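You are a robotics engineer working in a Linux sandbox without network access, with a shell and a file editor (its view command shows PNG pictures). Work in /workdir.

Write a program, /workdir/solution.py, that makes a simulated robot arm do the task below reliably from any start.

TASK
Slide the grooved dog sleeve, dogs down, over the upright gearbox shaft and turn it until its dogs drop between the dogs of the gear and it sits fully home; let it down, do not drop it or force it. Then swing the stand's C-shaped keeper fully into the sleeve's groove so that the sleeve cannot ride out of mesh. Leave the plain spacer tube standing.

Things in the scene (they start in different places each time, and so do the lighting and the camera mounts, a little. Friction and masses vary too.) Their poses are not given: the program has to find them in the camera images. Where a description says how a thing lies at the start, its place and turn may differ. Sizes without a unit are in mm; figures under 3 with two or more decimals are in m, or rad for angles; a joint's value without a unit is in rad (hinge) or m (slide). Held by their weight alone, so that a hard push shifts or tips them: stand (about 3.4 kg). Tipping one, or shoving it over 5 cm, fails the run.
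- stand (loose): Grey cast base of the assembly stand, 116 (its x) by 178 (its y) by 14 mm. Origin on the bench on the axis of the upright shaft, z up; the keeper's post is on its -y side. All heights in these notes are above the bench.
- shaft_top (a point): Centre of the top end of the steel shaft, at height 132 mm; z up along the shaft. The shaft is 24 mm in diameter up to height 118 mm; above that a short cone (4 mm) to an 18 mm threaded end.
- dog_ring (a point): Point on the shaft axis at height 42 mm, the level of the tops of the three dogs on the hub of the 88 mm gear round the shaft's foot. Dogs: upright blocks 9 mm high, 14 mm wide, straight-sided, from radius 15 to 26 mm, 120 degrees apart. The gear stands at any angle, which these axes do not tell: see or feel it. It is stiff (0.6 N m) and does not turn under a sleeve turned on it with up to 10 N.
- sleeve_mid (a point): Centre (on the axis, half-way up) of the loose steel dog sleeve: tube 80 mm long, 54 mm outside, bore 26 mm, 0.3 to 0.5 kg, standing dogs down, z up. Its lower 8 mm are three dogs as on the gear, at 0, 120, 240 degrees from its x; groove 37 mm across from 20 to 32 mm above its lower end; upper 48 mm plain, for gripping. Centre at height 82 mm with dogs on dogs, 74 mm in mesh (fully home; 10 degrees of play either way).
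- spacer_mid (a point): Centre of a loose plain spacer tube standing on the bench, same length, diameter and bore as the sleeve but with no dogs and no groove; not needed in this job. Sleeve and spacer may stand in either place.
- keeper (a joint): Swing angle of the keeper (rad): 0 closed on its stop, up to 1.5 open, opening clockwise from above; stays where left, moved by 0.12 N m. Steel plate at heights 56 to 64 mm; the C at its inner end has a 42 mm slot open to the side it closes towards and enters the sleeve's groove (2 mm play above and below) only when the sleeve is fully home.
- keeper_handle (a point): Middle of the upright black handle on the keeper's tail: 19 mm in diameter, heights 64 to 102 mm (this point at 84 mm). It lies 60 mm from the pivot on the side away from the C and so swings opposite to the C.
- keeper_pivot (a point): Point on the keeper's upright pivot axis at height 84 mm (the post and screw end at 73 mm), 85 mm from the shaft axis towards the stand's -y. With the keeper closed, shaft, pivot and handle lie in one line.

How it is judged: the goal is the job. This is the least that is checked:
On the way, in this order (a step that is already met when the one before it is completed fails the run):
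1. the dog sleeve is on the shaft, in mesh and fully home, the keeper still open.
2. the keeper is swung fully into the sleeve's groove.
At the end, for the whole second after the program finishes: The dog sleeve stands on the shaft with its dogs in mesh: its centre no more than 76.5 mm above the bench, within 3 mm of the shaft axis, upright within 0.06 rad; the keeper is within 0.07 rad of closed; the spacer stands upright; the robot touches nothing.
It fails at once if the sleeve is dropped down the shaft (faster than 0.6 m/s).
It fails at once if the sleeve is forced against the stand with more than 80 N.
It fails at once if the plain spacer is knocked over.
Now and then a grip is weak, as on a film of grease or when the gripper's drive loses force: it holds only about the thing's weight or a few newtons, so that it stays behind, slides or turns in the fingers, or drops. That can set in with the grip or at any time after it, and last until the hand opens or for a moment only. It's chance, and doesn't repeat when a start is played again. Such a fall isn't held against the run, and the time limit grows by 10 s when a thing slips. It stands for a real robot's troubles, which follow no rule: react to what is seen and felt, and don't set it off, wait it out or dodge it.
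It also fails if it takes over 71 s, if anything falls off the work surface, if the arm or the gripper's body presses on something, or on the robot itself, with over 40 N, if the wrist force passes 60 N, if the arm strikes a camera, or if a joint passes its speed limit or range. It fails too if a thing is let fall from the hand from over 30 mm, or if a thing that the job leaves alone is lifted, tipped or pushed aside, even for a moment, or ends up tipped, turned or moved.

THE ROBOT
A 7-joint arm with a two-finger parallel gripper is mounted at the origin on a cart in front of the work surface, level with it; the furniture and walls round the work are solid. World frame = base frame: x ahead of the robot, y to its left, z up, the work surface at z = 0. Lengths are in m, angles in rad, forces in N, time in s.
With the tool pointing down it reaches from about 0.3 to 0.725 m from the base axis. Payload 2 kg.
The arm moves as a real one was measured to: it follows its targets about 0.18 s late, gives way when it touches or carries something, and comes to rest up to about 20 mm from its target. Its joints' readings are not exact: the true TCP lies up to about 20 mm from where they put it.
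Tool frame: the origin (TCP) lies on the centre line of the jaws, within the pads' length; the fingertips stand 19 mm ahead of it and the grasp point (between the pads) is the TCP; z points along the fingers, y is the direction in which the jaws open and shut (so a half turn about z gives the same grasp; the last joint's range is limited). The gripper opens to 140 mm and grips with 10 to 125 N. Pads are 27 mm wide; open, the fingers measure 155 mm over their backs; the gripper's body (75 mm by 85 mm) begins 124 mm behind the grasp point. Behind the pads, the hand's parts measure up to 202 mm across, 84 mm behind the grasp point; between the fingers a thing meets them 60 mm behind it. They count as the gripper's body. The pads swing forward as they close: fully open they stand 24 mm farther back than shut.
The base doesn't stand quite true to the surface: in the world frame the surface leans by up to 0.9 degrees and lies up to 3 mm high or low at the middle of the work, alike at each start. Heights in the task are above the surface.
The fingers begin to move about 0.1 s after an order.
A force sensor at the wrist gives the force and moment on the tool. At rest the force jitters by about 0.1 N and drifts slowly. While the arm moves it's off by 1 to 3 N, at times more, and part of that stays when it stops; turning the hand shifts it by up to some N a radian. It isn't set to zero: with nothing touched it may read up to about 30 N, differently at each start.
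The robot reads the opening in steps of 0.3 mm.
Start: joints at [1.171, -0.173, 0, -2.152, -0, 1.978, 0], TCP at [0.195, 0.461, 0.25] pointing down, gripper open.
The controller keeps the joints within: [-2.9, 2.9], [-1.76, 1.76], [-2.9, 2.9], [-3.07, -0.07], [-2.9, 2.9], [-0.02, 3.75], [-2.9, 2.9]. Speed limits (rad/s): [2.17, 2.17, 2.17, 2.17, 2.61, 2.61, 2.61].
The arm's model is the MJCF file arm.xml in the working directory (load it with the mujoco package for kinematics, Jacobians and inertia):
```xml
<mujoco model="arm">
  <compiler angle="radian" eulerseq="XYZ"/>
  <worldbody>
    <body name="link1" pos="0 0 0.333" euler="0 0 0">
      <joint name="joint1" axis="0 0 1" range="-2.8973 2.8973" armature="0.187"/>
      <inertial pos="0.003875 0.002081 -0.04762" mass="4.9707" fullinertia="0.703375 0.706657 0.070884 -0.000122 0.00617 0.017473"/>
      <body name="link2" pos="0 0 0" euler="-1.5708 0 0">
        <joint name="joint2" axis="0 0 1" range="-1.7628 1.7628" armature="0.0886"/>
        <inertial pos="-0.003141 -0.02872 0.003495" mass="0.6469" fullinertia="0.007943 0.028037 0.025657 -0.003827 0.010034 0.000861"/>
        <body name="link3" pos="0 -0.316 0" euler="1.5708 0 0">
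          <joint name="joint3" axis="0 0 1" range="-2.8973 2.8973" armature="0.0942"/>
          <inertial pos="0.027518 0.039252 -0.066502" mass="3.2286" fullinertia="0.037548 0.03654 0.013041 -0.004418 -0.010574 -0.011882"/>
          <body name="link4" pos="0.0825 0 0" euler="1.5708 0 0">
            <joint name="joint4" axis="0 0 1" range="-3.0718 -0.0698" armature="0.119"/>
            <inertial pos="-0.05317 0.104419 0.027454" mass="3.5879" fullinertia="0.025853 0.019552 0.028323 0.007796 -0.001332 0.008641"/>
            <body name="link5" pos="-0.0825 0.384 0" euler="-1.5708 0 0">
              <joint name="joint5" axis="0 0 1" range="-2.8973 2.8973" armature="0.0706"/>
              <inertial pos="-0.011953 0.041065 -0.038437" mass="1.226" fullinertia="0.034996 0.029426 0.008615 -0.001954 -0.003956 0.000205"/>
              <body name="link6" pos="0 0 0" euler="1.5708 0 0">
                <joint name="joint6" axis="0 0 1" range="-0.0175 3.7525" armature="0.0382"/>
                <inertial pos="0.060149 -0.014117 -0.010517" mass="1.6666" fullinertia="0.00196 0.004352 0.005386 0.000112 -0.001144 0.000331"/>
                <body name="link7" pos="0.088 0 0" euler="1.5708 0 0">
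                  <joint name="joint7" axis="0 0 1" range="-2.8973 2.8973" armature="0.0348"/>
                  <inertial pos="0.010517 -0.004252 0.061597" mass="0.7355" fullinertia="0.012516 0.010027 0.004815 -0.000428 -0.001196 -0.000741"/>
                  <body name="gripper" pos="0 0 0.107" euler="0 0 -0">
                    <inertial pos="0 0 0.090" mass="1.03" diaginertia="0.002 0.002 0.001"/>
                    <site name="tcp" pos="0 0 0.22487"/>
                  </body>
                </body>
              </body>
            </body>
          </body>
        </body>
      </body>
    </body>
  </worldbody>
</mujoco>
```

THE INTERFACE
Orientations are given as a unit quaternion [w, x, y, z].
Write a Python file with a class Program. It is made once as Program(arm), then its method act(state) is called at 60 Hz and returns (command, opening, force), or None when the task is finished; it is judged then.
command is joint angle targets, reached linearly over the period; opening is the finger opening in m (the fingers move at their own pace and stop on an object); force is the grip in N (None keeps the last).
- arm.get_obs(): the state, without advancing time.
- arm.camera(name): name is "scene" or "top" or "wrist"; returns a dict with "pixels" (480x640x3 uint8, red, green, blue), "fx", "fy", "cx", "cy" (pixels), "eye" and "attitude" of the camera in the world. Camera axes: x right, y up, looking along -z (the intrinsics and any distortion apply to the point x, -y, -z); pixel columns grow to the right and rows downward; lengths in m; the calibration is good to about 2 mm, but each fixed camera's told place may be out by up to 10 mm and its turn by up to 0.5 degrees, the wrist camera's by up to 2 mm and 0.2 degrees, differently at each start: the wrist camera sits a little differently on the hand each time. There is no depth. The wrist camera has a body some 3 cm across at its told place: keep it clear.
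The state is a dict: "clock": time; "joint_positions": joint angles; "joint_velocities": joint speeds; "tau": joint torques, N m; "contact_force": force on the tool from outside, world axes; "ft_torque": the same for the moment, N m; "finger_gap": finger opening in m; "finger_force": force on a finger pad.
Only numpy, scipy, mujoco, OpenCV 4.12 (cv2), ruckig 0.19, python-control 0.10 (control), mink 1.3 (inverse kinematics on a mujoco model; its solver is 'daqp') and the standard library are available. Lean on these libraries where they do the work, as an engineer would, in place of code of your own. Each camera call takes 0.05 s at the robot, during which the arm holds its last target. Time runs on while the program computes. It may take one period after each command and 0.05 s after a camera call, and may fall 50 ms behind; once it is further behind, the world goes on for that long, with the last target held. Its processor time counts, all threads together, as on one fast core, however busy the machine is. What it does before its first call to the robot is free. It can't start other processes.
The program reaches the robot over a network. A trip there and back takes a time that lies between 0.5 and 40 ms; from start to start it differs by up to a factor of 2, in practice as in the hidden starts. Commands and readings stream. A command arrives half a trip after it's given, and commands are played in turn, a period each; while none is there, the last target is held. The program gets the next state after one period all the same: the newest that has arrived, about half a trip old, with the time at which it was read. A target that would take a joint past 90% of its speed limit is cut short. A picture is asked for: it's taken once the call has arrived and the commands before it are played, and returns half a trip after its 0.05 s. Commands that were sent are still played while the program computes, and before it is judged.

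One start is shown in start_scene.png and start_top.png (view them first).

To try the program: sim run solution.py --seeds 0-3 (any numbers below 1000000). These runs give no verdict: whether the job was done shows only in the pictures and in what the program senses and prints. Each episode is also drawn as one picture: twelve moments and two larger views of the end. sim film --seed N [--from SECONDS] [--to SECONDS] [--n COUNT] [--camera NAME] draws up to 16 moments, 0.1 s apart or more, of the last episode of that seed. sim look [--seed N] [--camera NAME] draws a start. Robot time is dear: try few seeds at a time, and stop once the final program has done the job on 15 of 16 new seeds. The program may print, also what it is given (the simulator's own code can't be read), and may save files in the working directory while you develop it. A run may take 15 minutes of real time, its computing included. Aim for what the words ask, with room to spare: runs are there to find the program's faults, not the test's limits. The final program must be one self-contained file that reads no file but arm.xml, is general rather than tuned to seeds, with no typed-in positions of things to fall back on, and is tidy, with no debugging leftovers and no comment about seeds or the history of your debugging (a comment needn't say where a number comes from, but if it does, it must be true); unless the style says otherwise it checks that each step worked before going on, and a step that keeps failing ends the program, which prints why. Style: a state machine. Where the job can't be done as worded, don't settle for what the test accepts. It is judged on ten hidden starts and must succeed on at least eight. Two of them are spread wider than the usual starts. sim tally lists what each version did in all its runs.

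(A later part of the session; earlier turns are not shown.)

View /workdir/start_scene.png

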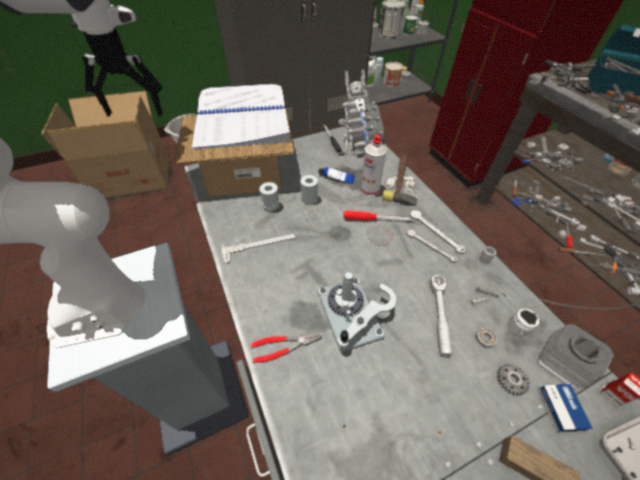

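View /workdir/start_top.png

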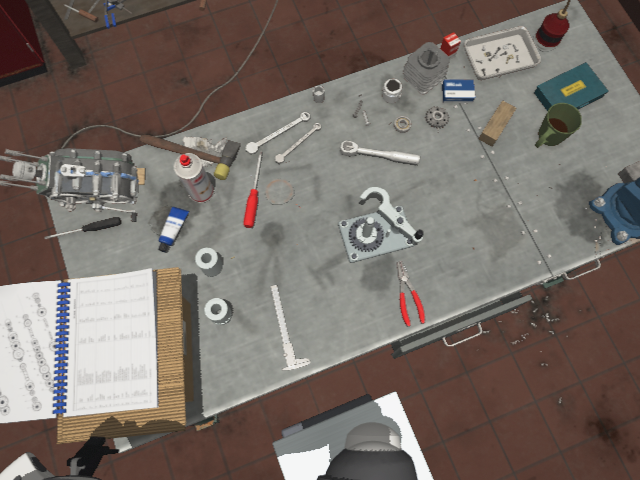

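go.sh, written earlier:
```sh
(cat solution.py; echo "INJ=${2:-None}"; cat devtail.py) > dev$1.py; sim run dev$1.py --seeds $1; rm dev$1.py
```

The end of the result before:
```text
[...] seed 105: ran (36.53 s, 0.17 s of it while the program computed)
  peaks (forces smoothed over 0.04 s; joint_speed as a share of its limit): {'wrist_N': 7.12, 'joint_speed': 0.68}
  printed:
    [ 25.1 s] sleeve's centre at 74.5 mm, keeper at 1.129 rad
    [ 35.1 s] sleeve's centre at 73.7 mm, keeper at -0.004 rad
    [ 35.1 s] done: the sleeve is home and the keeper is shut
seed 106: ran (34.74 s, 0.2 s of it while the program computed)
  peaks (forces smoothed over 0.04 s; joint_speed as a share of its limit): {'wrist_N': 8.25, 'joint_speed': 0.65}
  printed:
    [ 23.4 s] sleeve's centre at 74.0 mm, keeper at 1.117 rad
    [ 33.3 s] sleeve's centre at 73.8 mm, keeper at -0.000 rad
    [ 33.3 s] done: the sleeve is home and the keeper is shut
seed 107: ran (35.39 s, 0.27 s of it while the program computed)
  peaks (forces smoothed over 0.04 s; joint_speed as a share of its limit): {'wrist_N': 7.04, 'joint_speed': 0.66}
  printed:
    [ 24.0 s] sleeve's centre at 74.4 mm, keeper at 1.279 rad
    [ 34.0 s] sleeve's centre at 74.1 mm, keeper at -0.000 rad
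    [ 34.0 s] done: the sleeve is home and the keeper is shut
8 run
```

```bash
cd /workdir; sim run solution.py --seeds 108-115 | grep -v drawn; sim tally; python3 -c "
import cv2,glob,numpy as np
o=[]
for s in range(100,116):
    im=cv2.imread(glob.glob(f'pics/film_*_{s}.png')[-1]);h=im.shape[0]
    t=np.hstack([im[h-400:h-130,120:470],cv2.resize(im[h-350:h-80,700:1050],(350,270))]);cv2.putText(t,str(s),(4,22),0,.8,(0,255,255),2);o.append(t)
o+=[o[0]*0]*2
cv2.imwrite('m.png',np.vstack([np.hstack(o[i:i+3]) for i in range(0,18,3)]))"
```

View /workdir/m.png

```text
seed 108: ran (42.03 s, 0.23 s of it while the program computed)
  peaks (forces smoothed over 0.04 s; joint_speed as a share of its limit): {'wrist_N': 5.63, 'joint_speed': 0.66}
  printed:
    [  9.8 s] the grip failed as the sleeve was lifted
    [ 30.6 s] sleeve's centre at 75.2 mm, keeper at 1.392 rad
    [ 40.6 s] sleeve's centre at 74.8 mm, keeper at 0.004 rad
    [ 40.6 s] done: the sleeve is home and the keeper is shut
seed 109: ran (33.21 s, 0.19 s of it while the program computed)
  peaks (forces smoothed over 0.04 s; joint_speed as a share of its limit): {'wrist_N': 6.66, 'joint_speed': 0.68}
  printed:
    [ 21.8 s] sleeve's centre at 74.4 mm, keeper at 1.308 rad
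    [ 31.8 s] sleeve's centre at 74.3 mm, keeper at -0.004 rad
    [ 31.8 s] done: the sleeve is home and the keeper is shut
seed 110: ran (33.79 s, 0.23 s of it while the program computed)
  peaks (forces smoothed over 0.04 s; joint_speed as a share of its limit): {'wrist_N': 8.72, 'joint_speed': 0.7}
  printed:
    [ 22.6 s] sleeve's centre at 74.1 mm, keeper at 1.192 rad
    [ 32.4 s] sleeve's centre at 74.0 mm, keeper at -0.004 rad
    [ 32.4 s] done: the sleeve is home and the keeper is shut
seed 111: ran (33.05 s, 0.23 s of it while the program computed)
  peaks (forces smoothed over 0.04 s; joint_speed as a share of its limit): {'wrist_N': 7.05, 'joint_speed': 0.7}
  printed:
    [ 21.7 s] sleeve's centre at 74.4 mm, keeper at 1.159 rad
    [ 31.6 s] sleeve's centre at 74.2 mm, keeper at -0.004 rad
    [ 31.6 s] done: the sleeve is home and the keeper is shut
seed 112: ran (33.31 s, 0.23 s of it while the program computed)
  peaks (forces smoothed over 0.04 s; joint_speed as a share of its limit): {'wrist_N': 7.33, 'joint_speed': 0.68}
  printed:
    [ 22.0 s] sleeve's centre at 74.8 mm, keeper at 1.396 rad
    [ 31.9 s] sleeve's centre at 74.4 mm, keeper at -0.004 rad
    [ 31.9 s] done: the sleeve is home and the keeper is shut
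seed 113: ran (41.87 s, 0.16 s of it while the program computed)
  peaks (forces smoothed over 0.04 s; joint_speed as a share of its limit): {'wrist_N': 6.62, 'joint_speed': 0.69}
  printed:
    [  9.8 s] the grip failed as the sleeve was lifted
    [ 30.4 s] sleeve's centre at 74.5 mm, keeper at 1.108 rad
    [ 40.5 s] sleeve's centre at 74.4 mm, keeper at -0.000 rad
    [ 40.5 s] done: the sleeve is home and the keeper is shut
seed 114: ran (33.64 s, 0.19 s of it while the program computed)
  peaks (forces smoothed over 0.04 s; joint_speed as a share of its limit): {'wrist_N': 7.38, 'joint_speed': 0.66}
  printed:
    [ 22.4 s] sleeve's centre at 74.7 mm, keeper at 1.125 rad
    [ 32.2 s] sleeve's centre at 74.2 mm, keeper at 0.004 rad
    [ 32.2 s] done: the sleeve is home and the keeper is shut
seed 115: ran (33.97 s, 0.2 s of it while the program computed)
  peaks (forces smoothed over 0.04 s; joint_speed as a share of its limit): {'wrist_N': 6.46, 'joint_speed': 0.65}
  printed:
    [ 22.5 s] sleeve's centre at 74.8 mm, keeper at 1.167 rad
    [ 32.6 s] sleeve's centre at 74.1 mm, keeper at -0.008 rad
    [ 32.6 s] done: the sleeve is home and the keeper is shut
8 run
version 1, p0.py: 1 runs, on seeds 0; peak wrist force 1 N, highest fall 0 mm, largest shift of a thing to be left alone 0 mm
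version 2, p1.py: 5 runs, on seeds 1-2,5,10-11; peak wrist force 2 N, highest fall 0 mm, largest shift of a thing to be left alone 0 mm
version 3, p2.py: 1 runs, on seeds 0; peak wrist force 3 N, highest fall 0 mm, largest shift of a thing to be left alone 0 mm
version 4, dev.py: 1 runs, on seeds 0; peak wrist force 10 N, highest fall 0 mm, largest shift of a thing to be left alone 0 mm
version 5, dev.py: 14 runs, on seeds 1-14; peak wrist force 10 N, highest fall 0 mm, largest shift of a thing to be left alone 0 mm
version 6, dev20.py: 1 runs, on seeds 20; peak wrist force 8 N, highest fall 79 mm, largest shift of a thing to be left alone 0 mm
version 7, dev21.py: 1 runs, on seeds 21; peak wrist force 11 N, highest fall 15 mm, largest shift of a thing to be left alone 0 mm
version 8, dev22.py: 1 runs, on seeds 22; peak wrist force 12 N, highest fall 0 mm, largest shift of a thing to be left alone 0 mm
version 9, dev23.py: 1 runs, on seeds 23; peak wrist force 6 N, highest fall 78 mm, largest shift of a thing to be left alone 0 mm
version 10, dev24.py: 1 runs, on seeds 24; peak wrist force 6 N, highest fall 101 mm, largest shift of a thing to be left alone 0 mm
version 11, dev25.py: 1 runs, on seeds 25; peak wrist force 6 N, highest fall 36 mm, largest shift of a thing to be left alone 0 mm
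version 12, solution.py as it stands: 16 runs, on seeds 100-115; peak wrist force 11 N, highest fall 0 mm, largest shift of a thing to be left alone 0 mm
```

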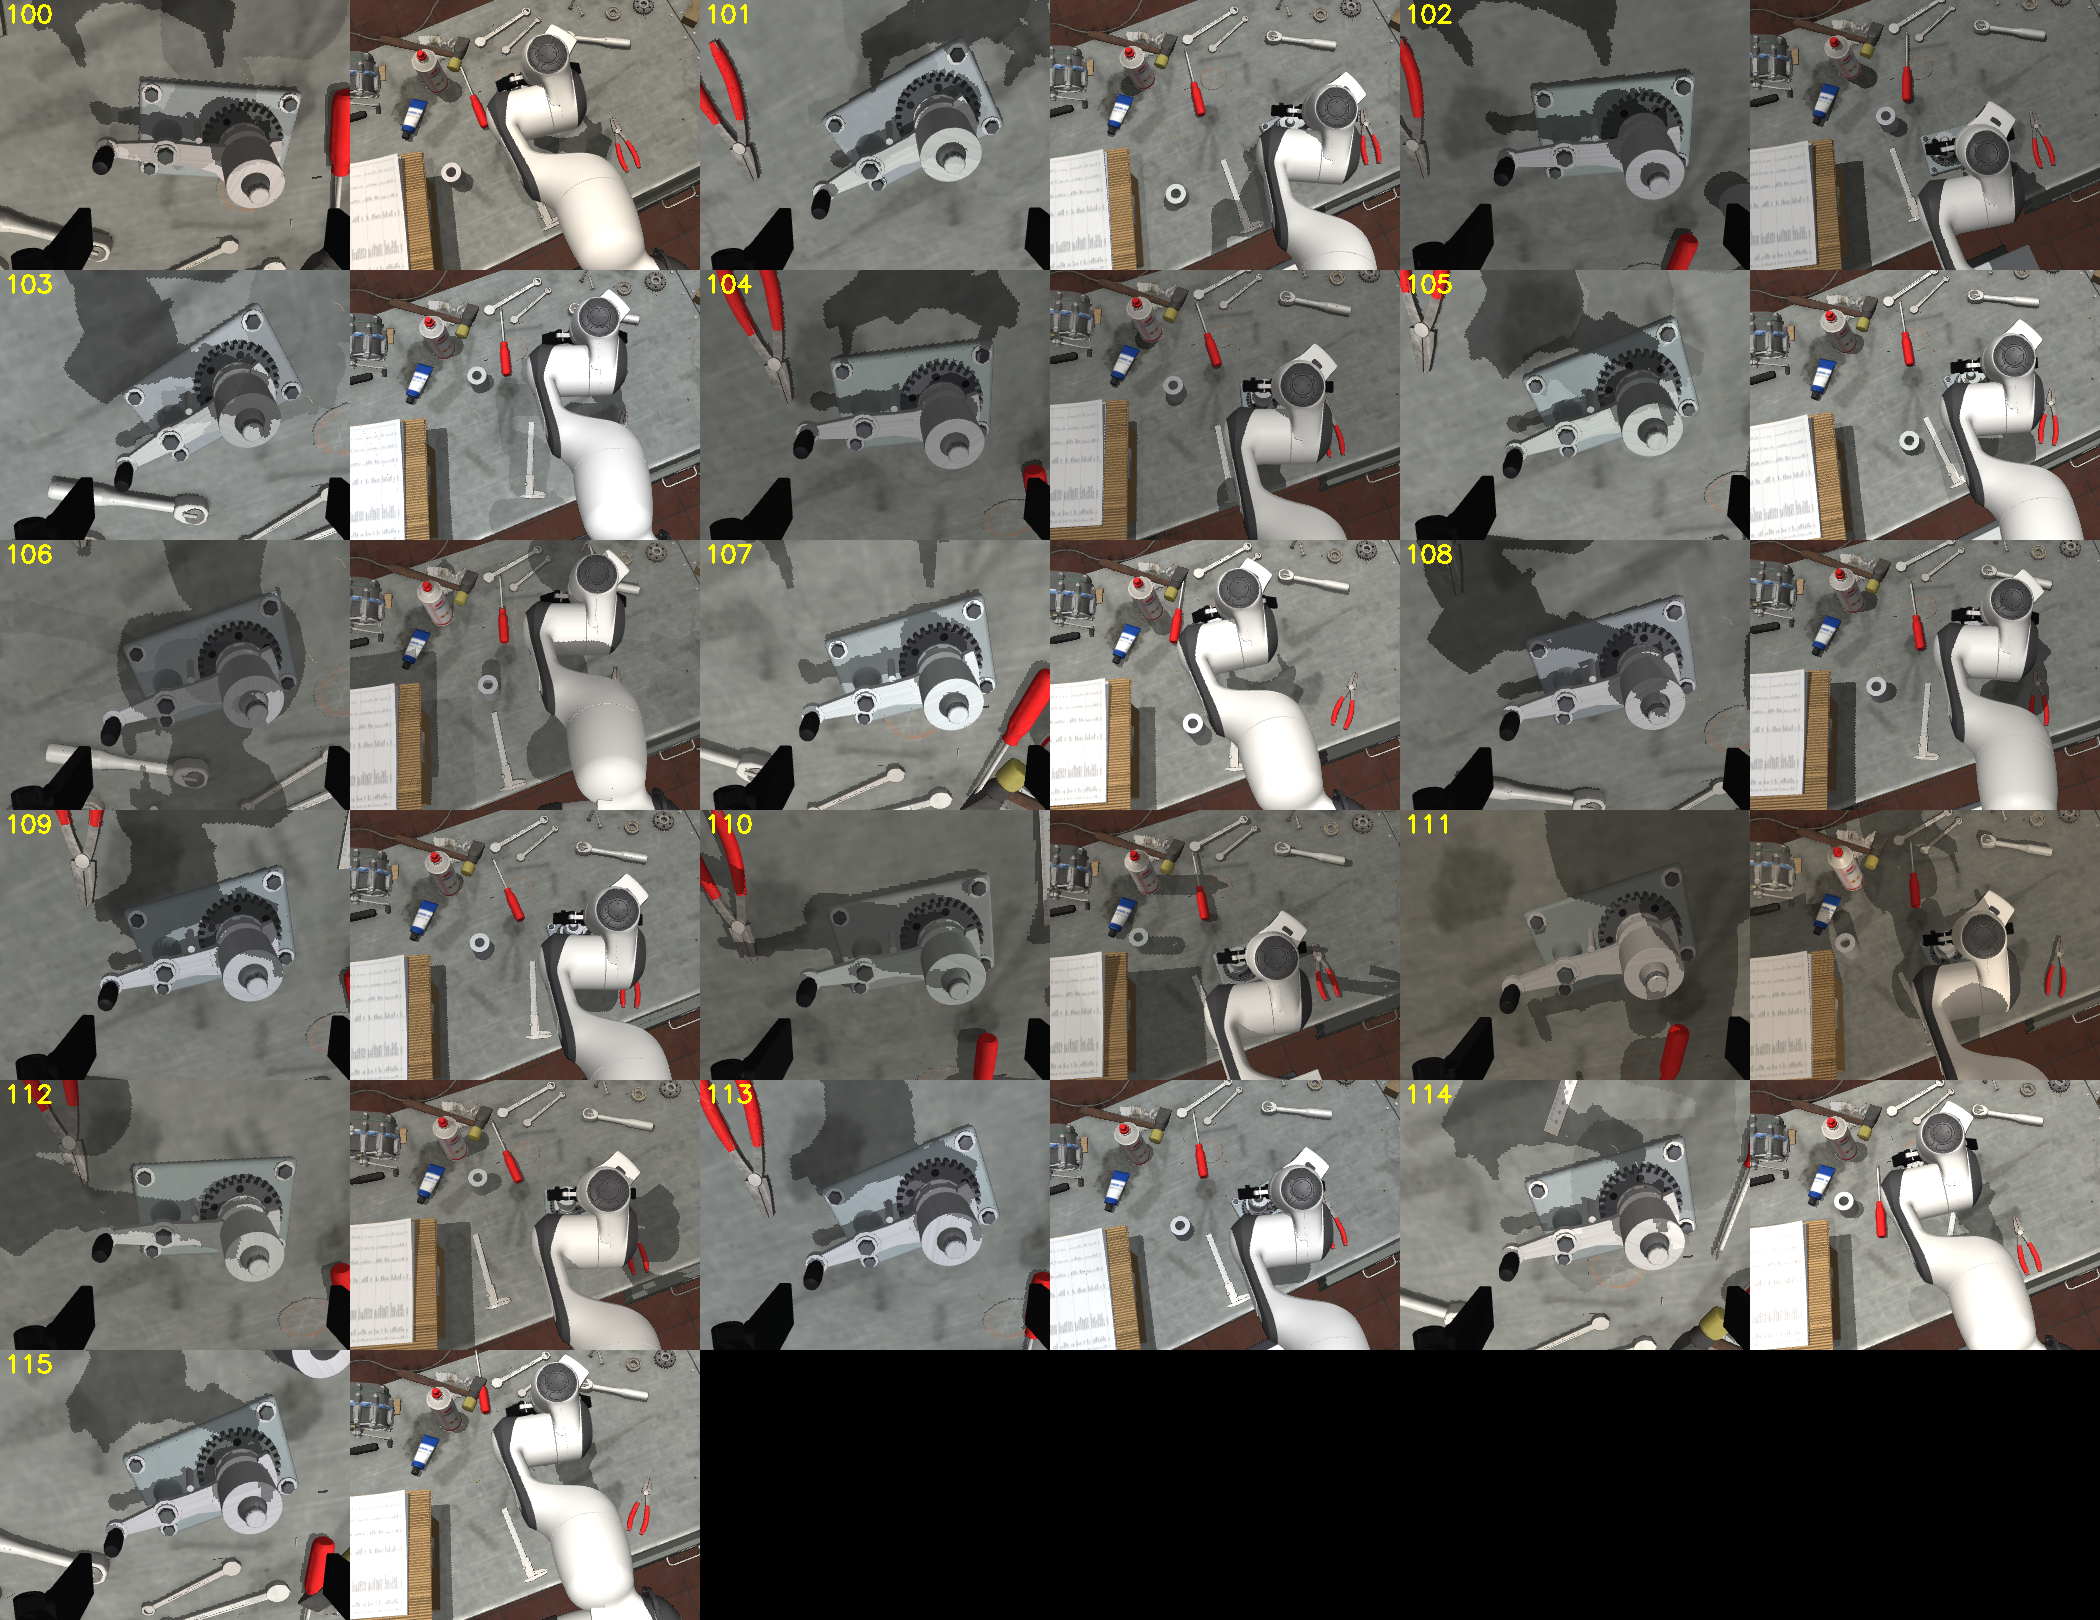

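```bash
cd /workdir; for s in 108 113; do sim film --seed $s --from 8.8 --to 11.3 --n 6 --camera wrist; done; python3 -c "
import cv2,glob,os,numpy as np
f=sorted(glob.glob('pics/*'),key=os.path.getmtime)[-2:];cv2.imwrite('m.png',np.vstack([cv2.imread(x) for x in f]))"; mkdir -p dev; mv *.py go.sh o1 o2 o3 m2.png g.png d dev/; mv dev/solution.py .; ls
```

View /workdir/m.png

```text
picture: /workdir/pics/part_0_108.png
picture: /workdir/pics/part_1_113.png
arm.xml
dev
m.png
pics
solution.py
start_scene.png
start_top.png
```

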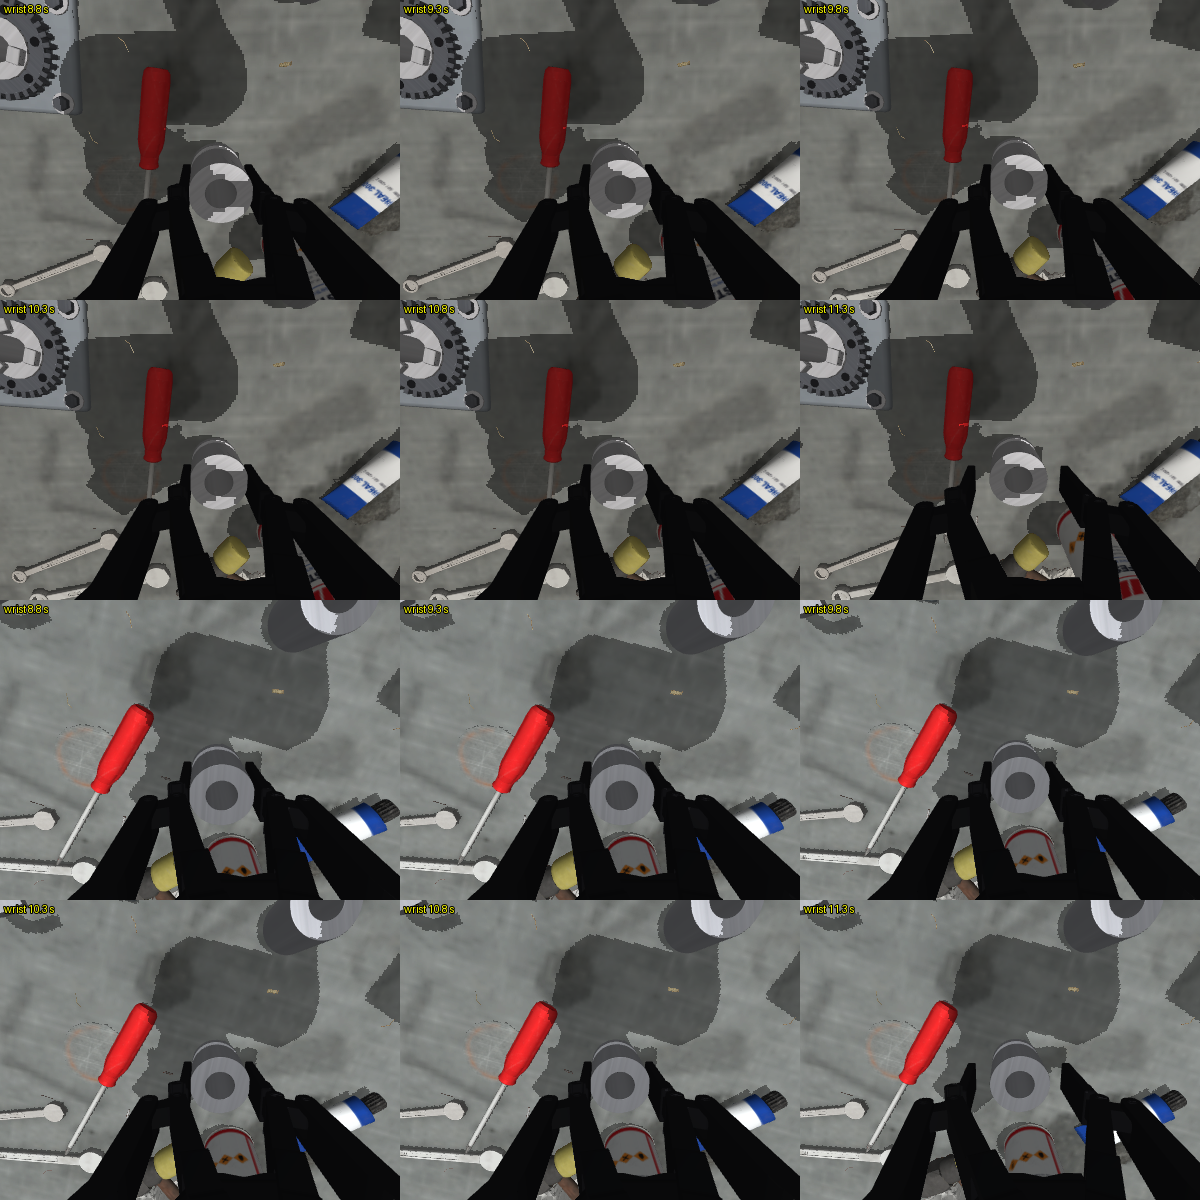

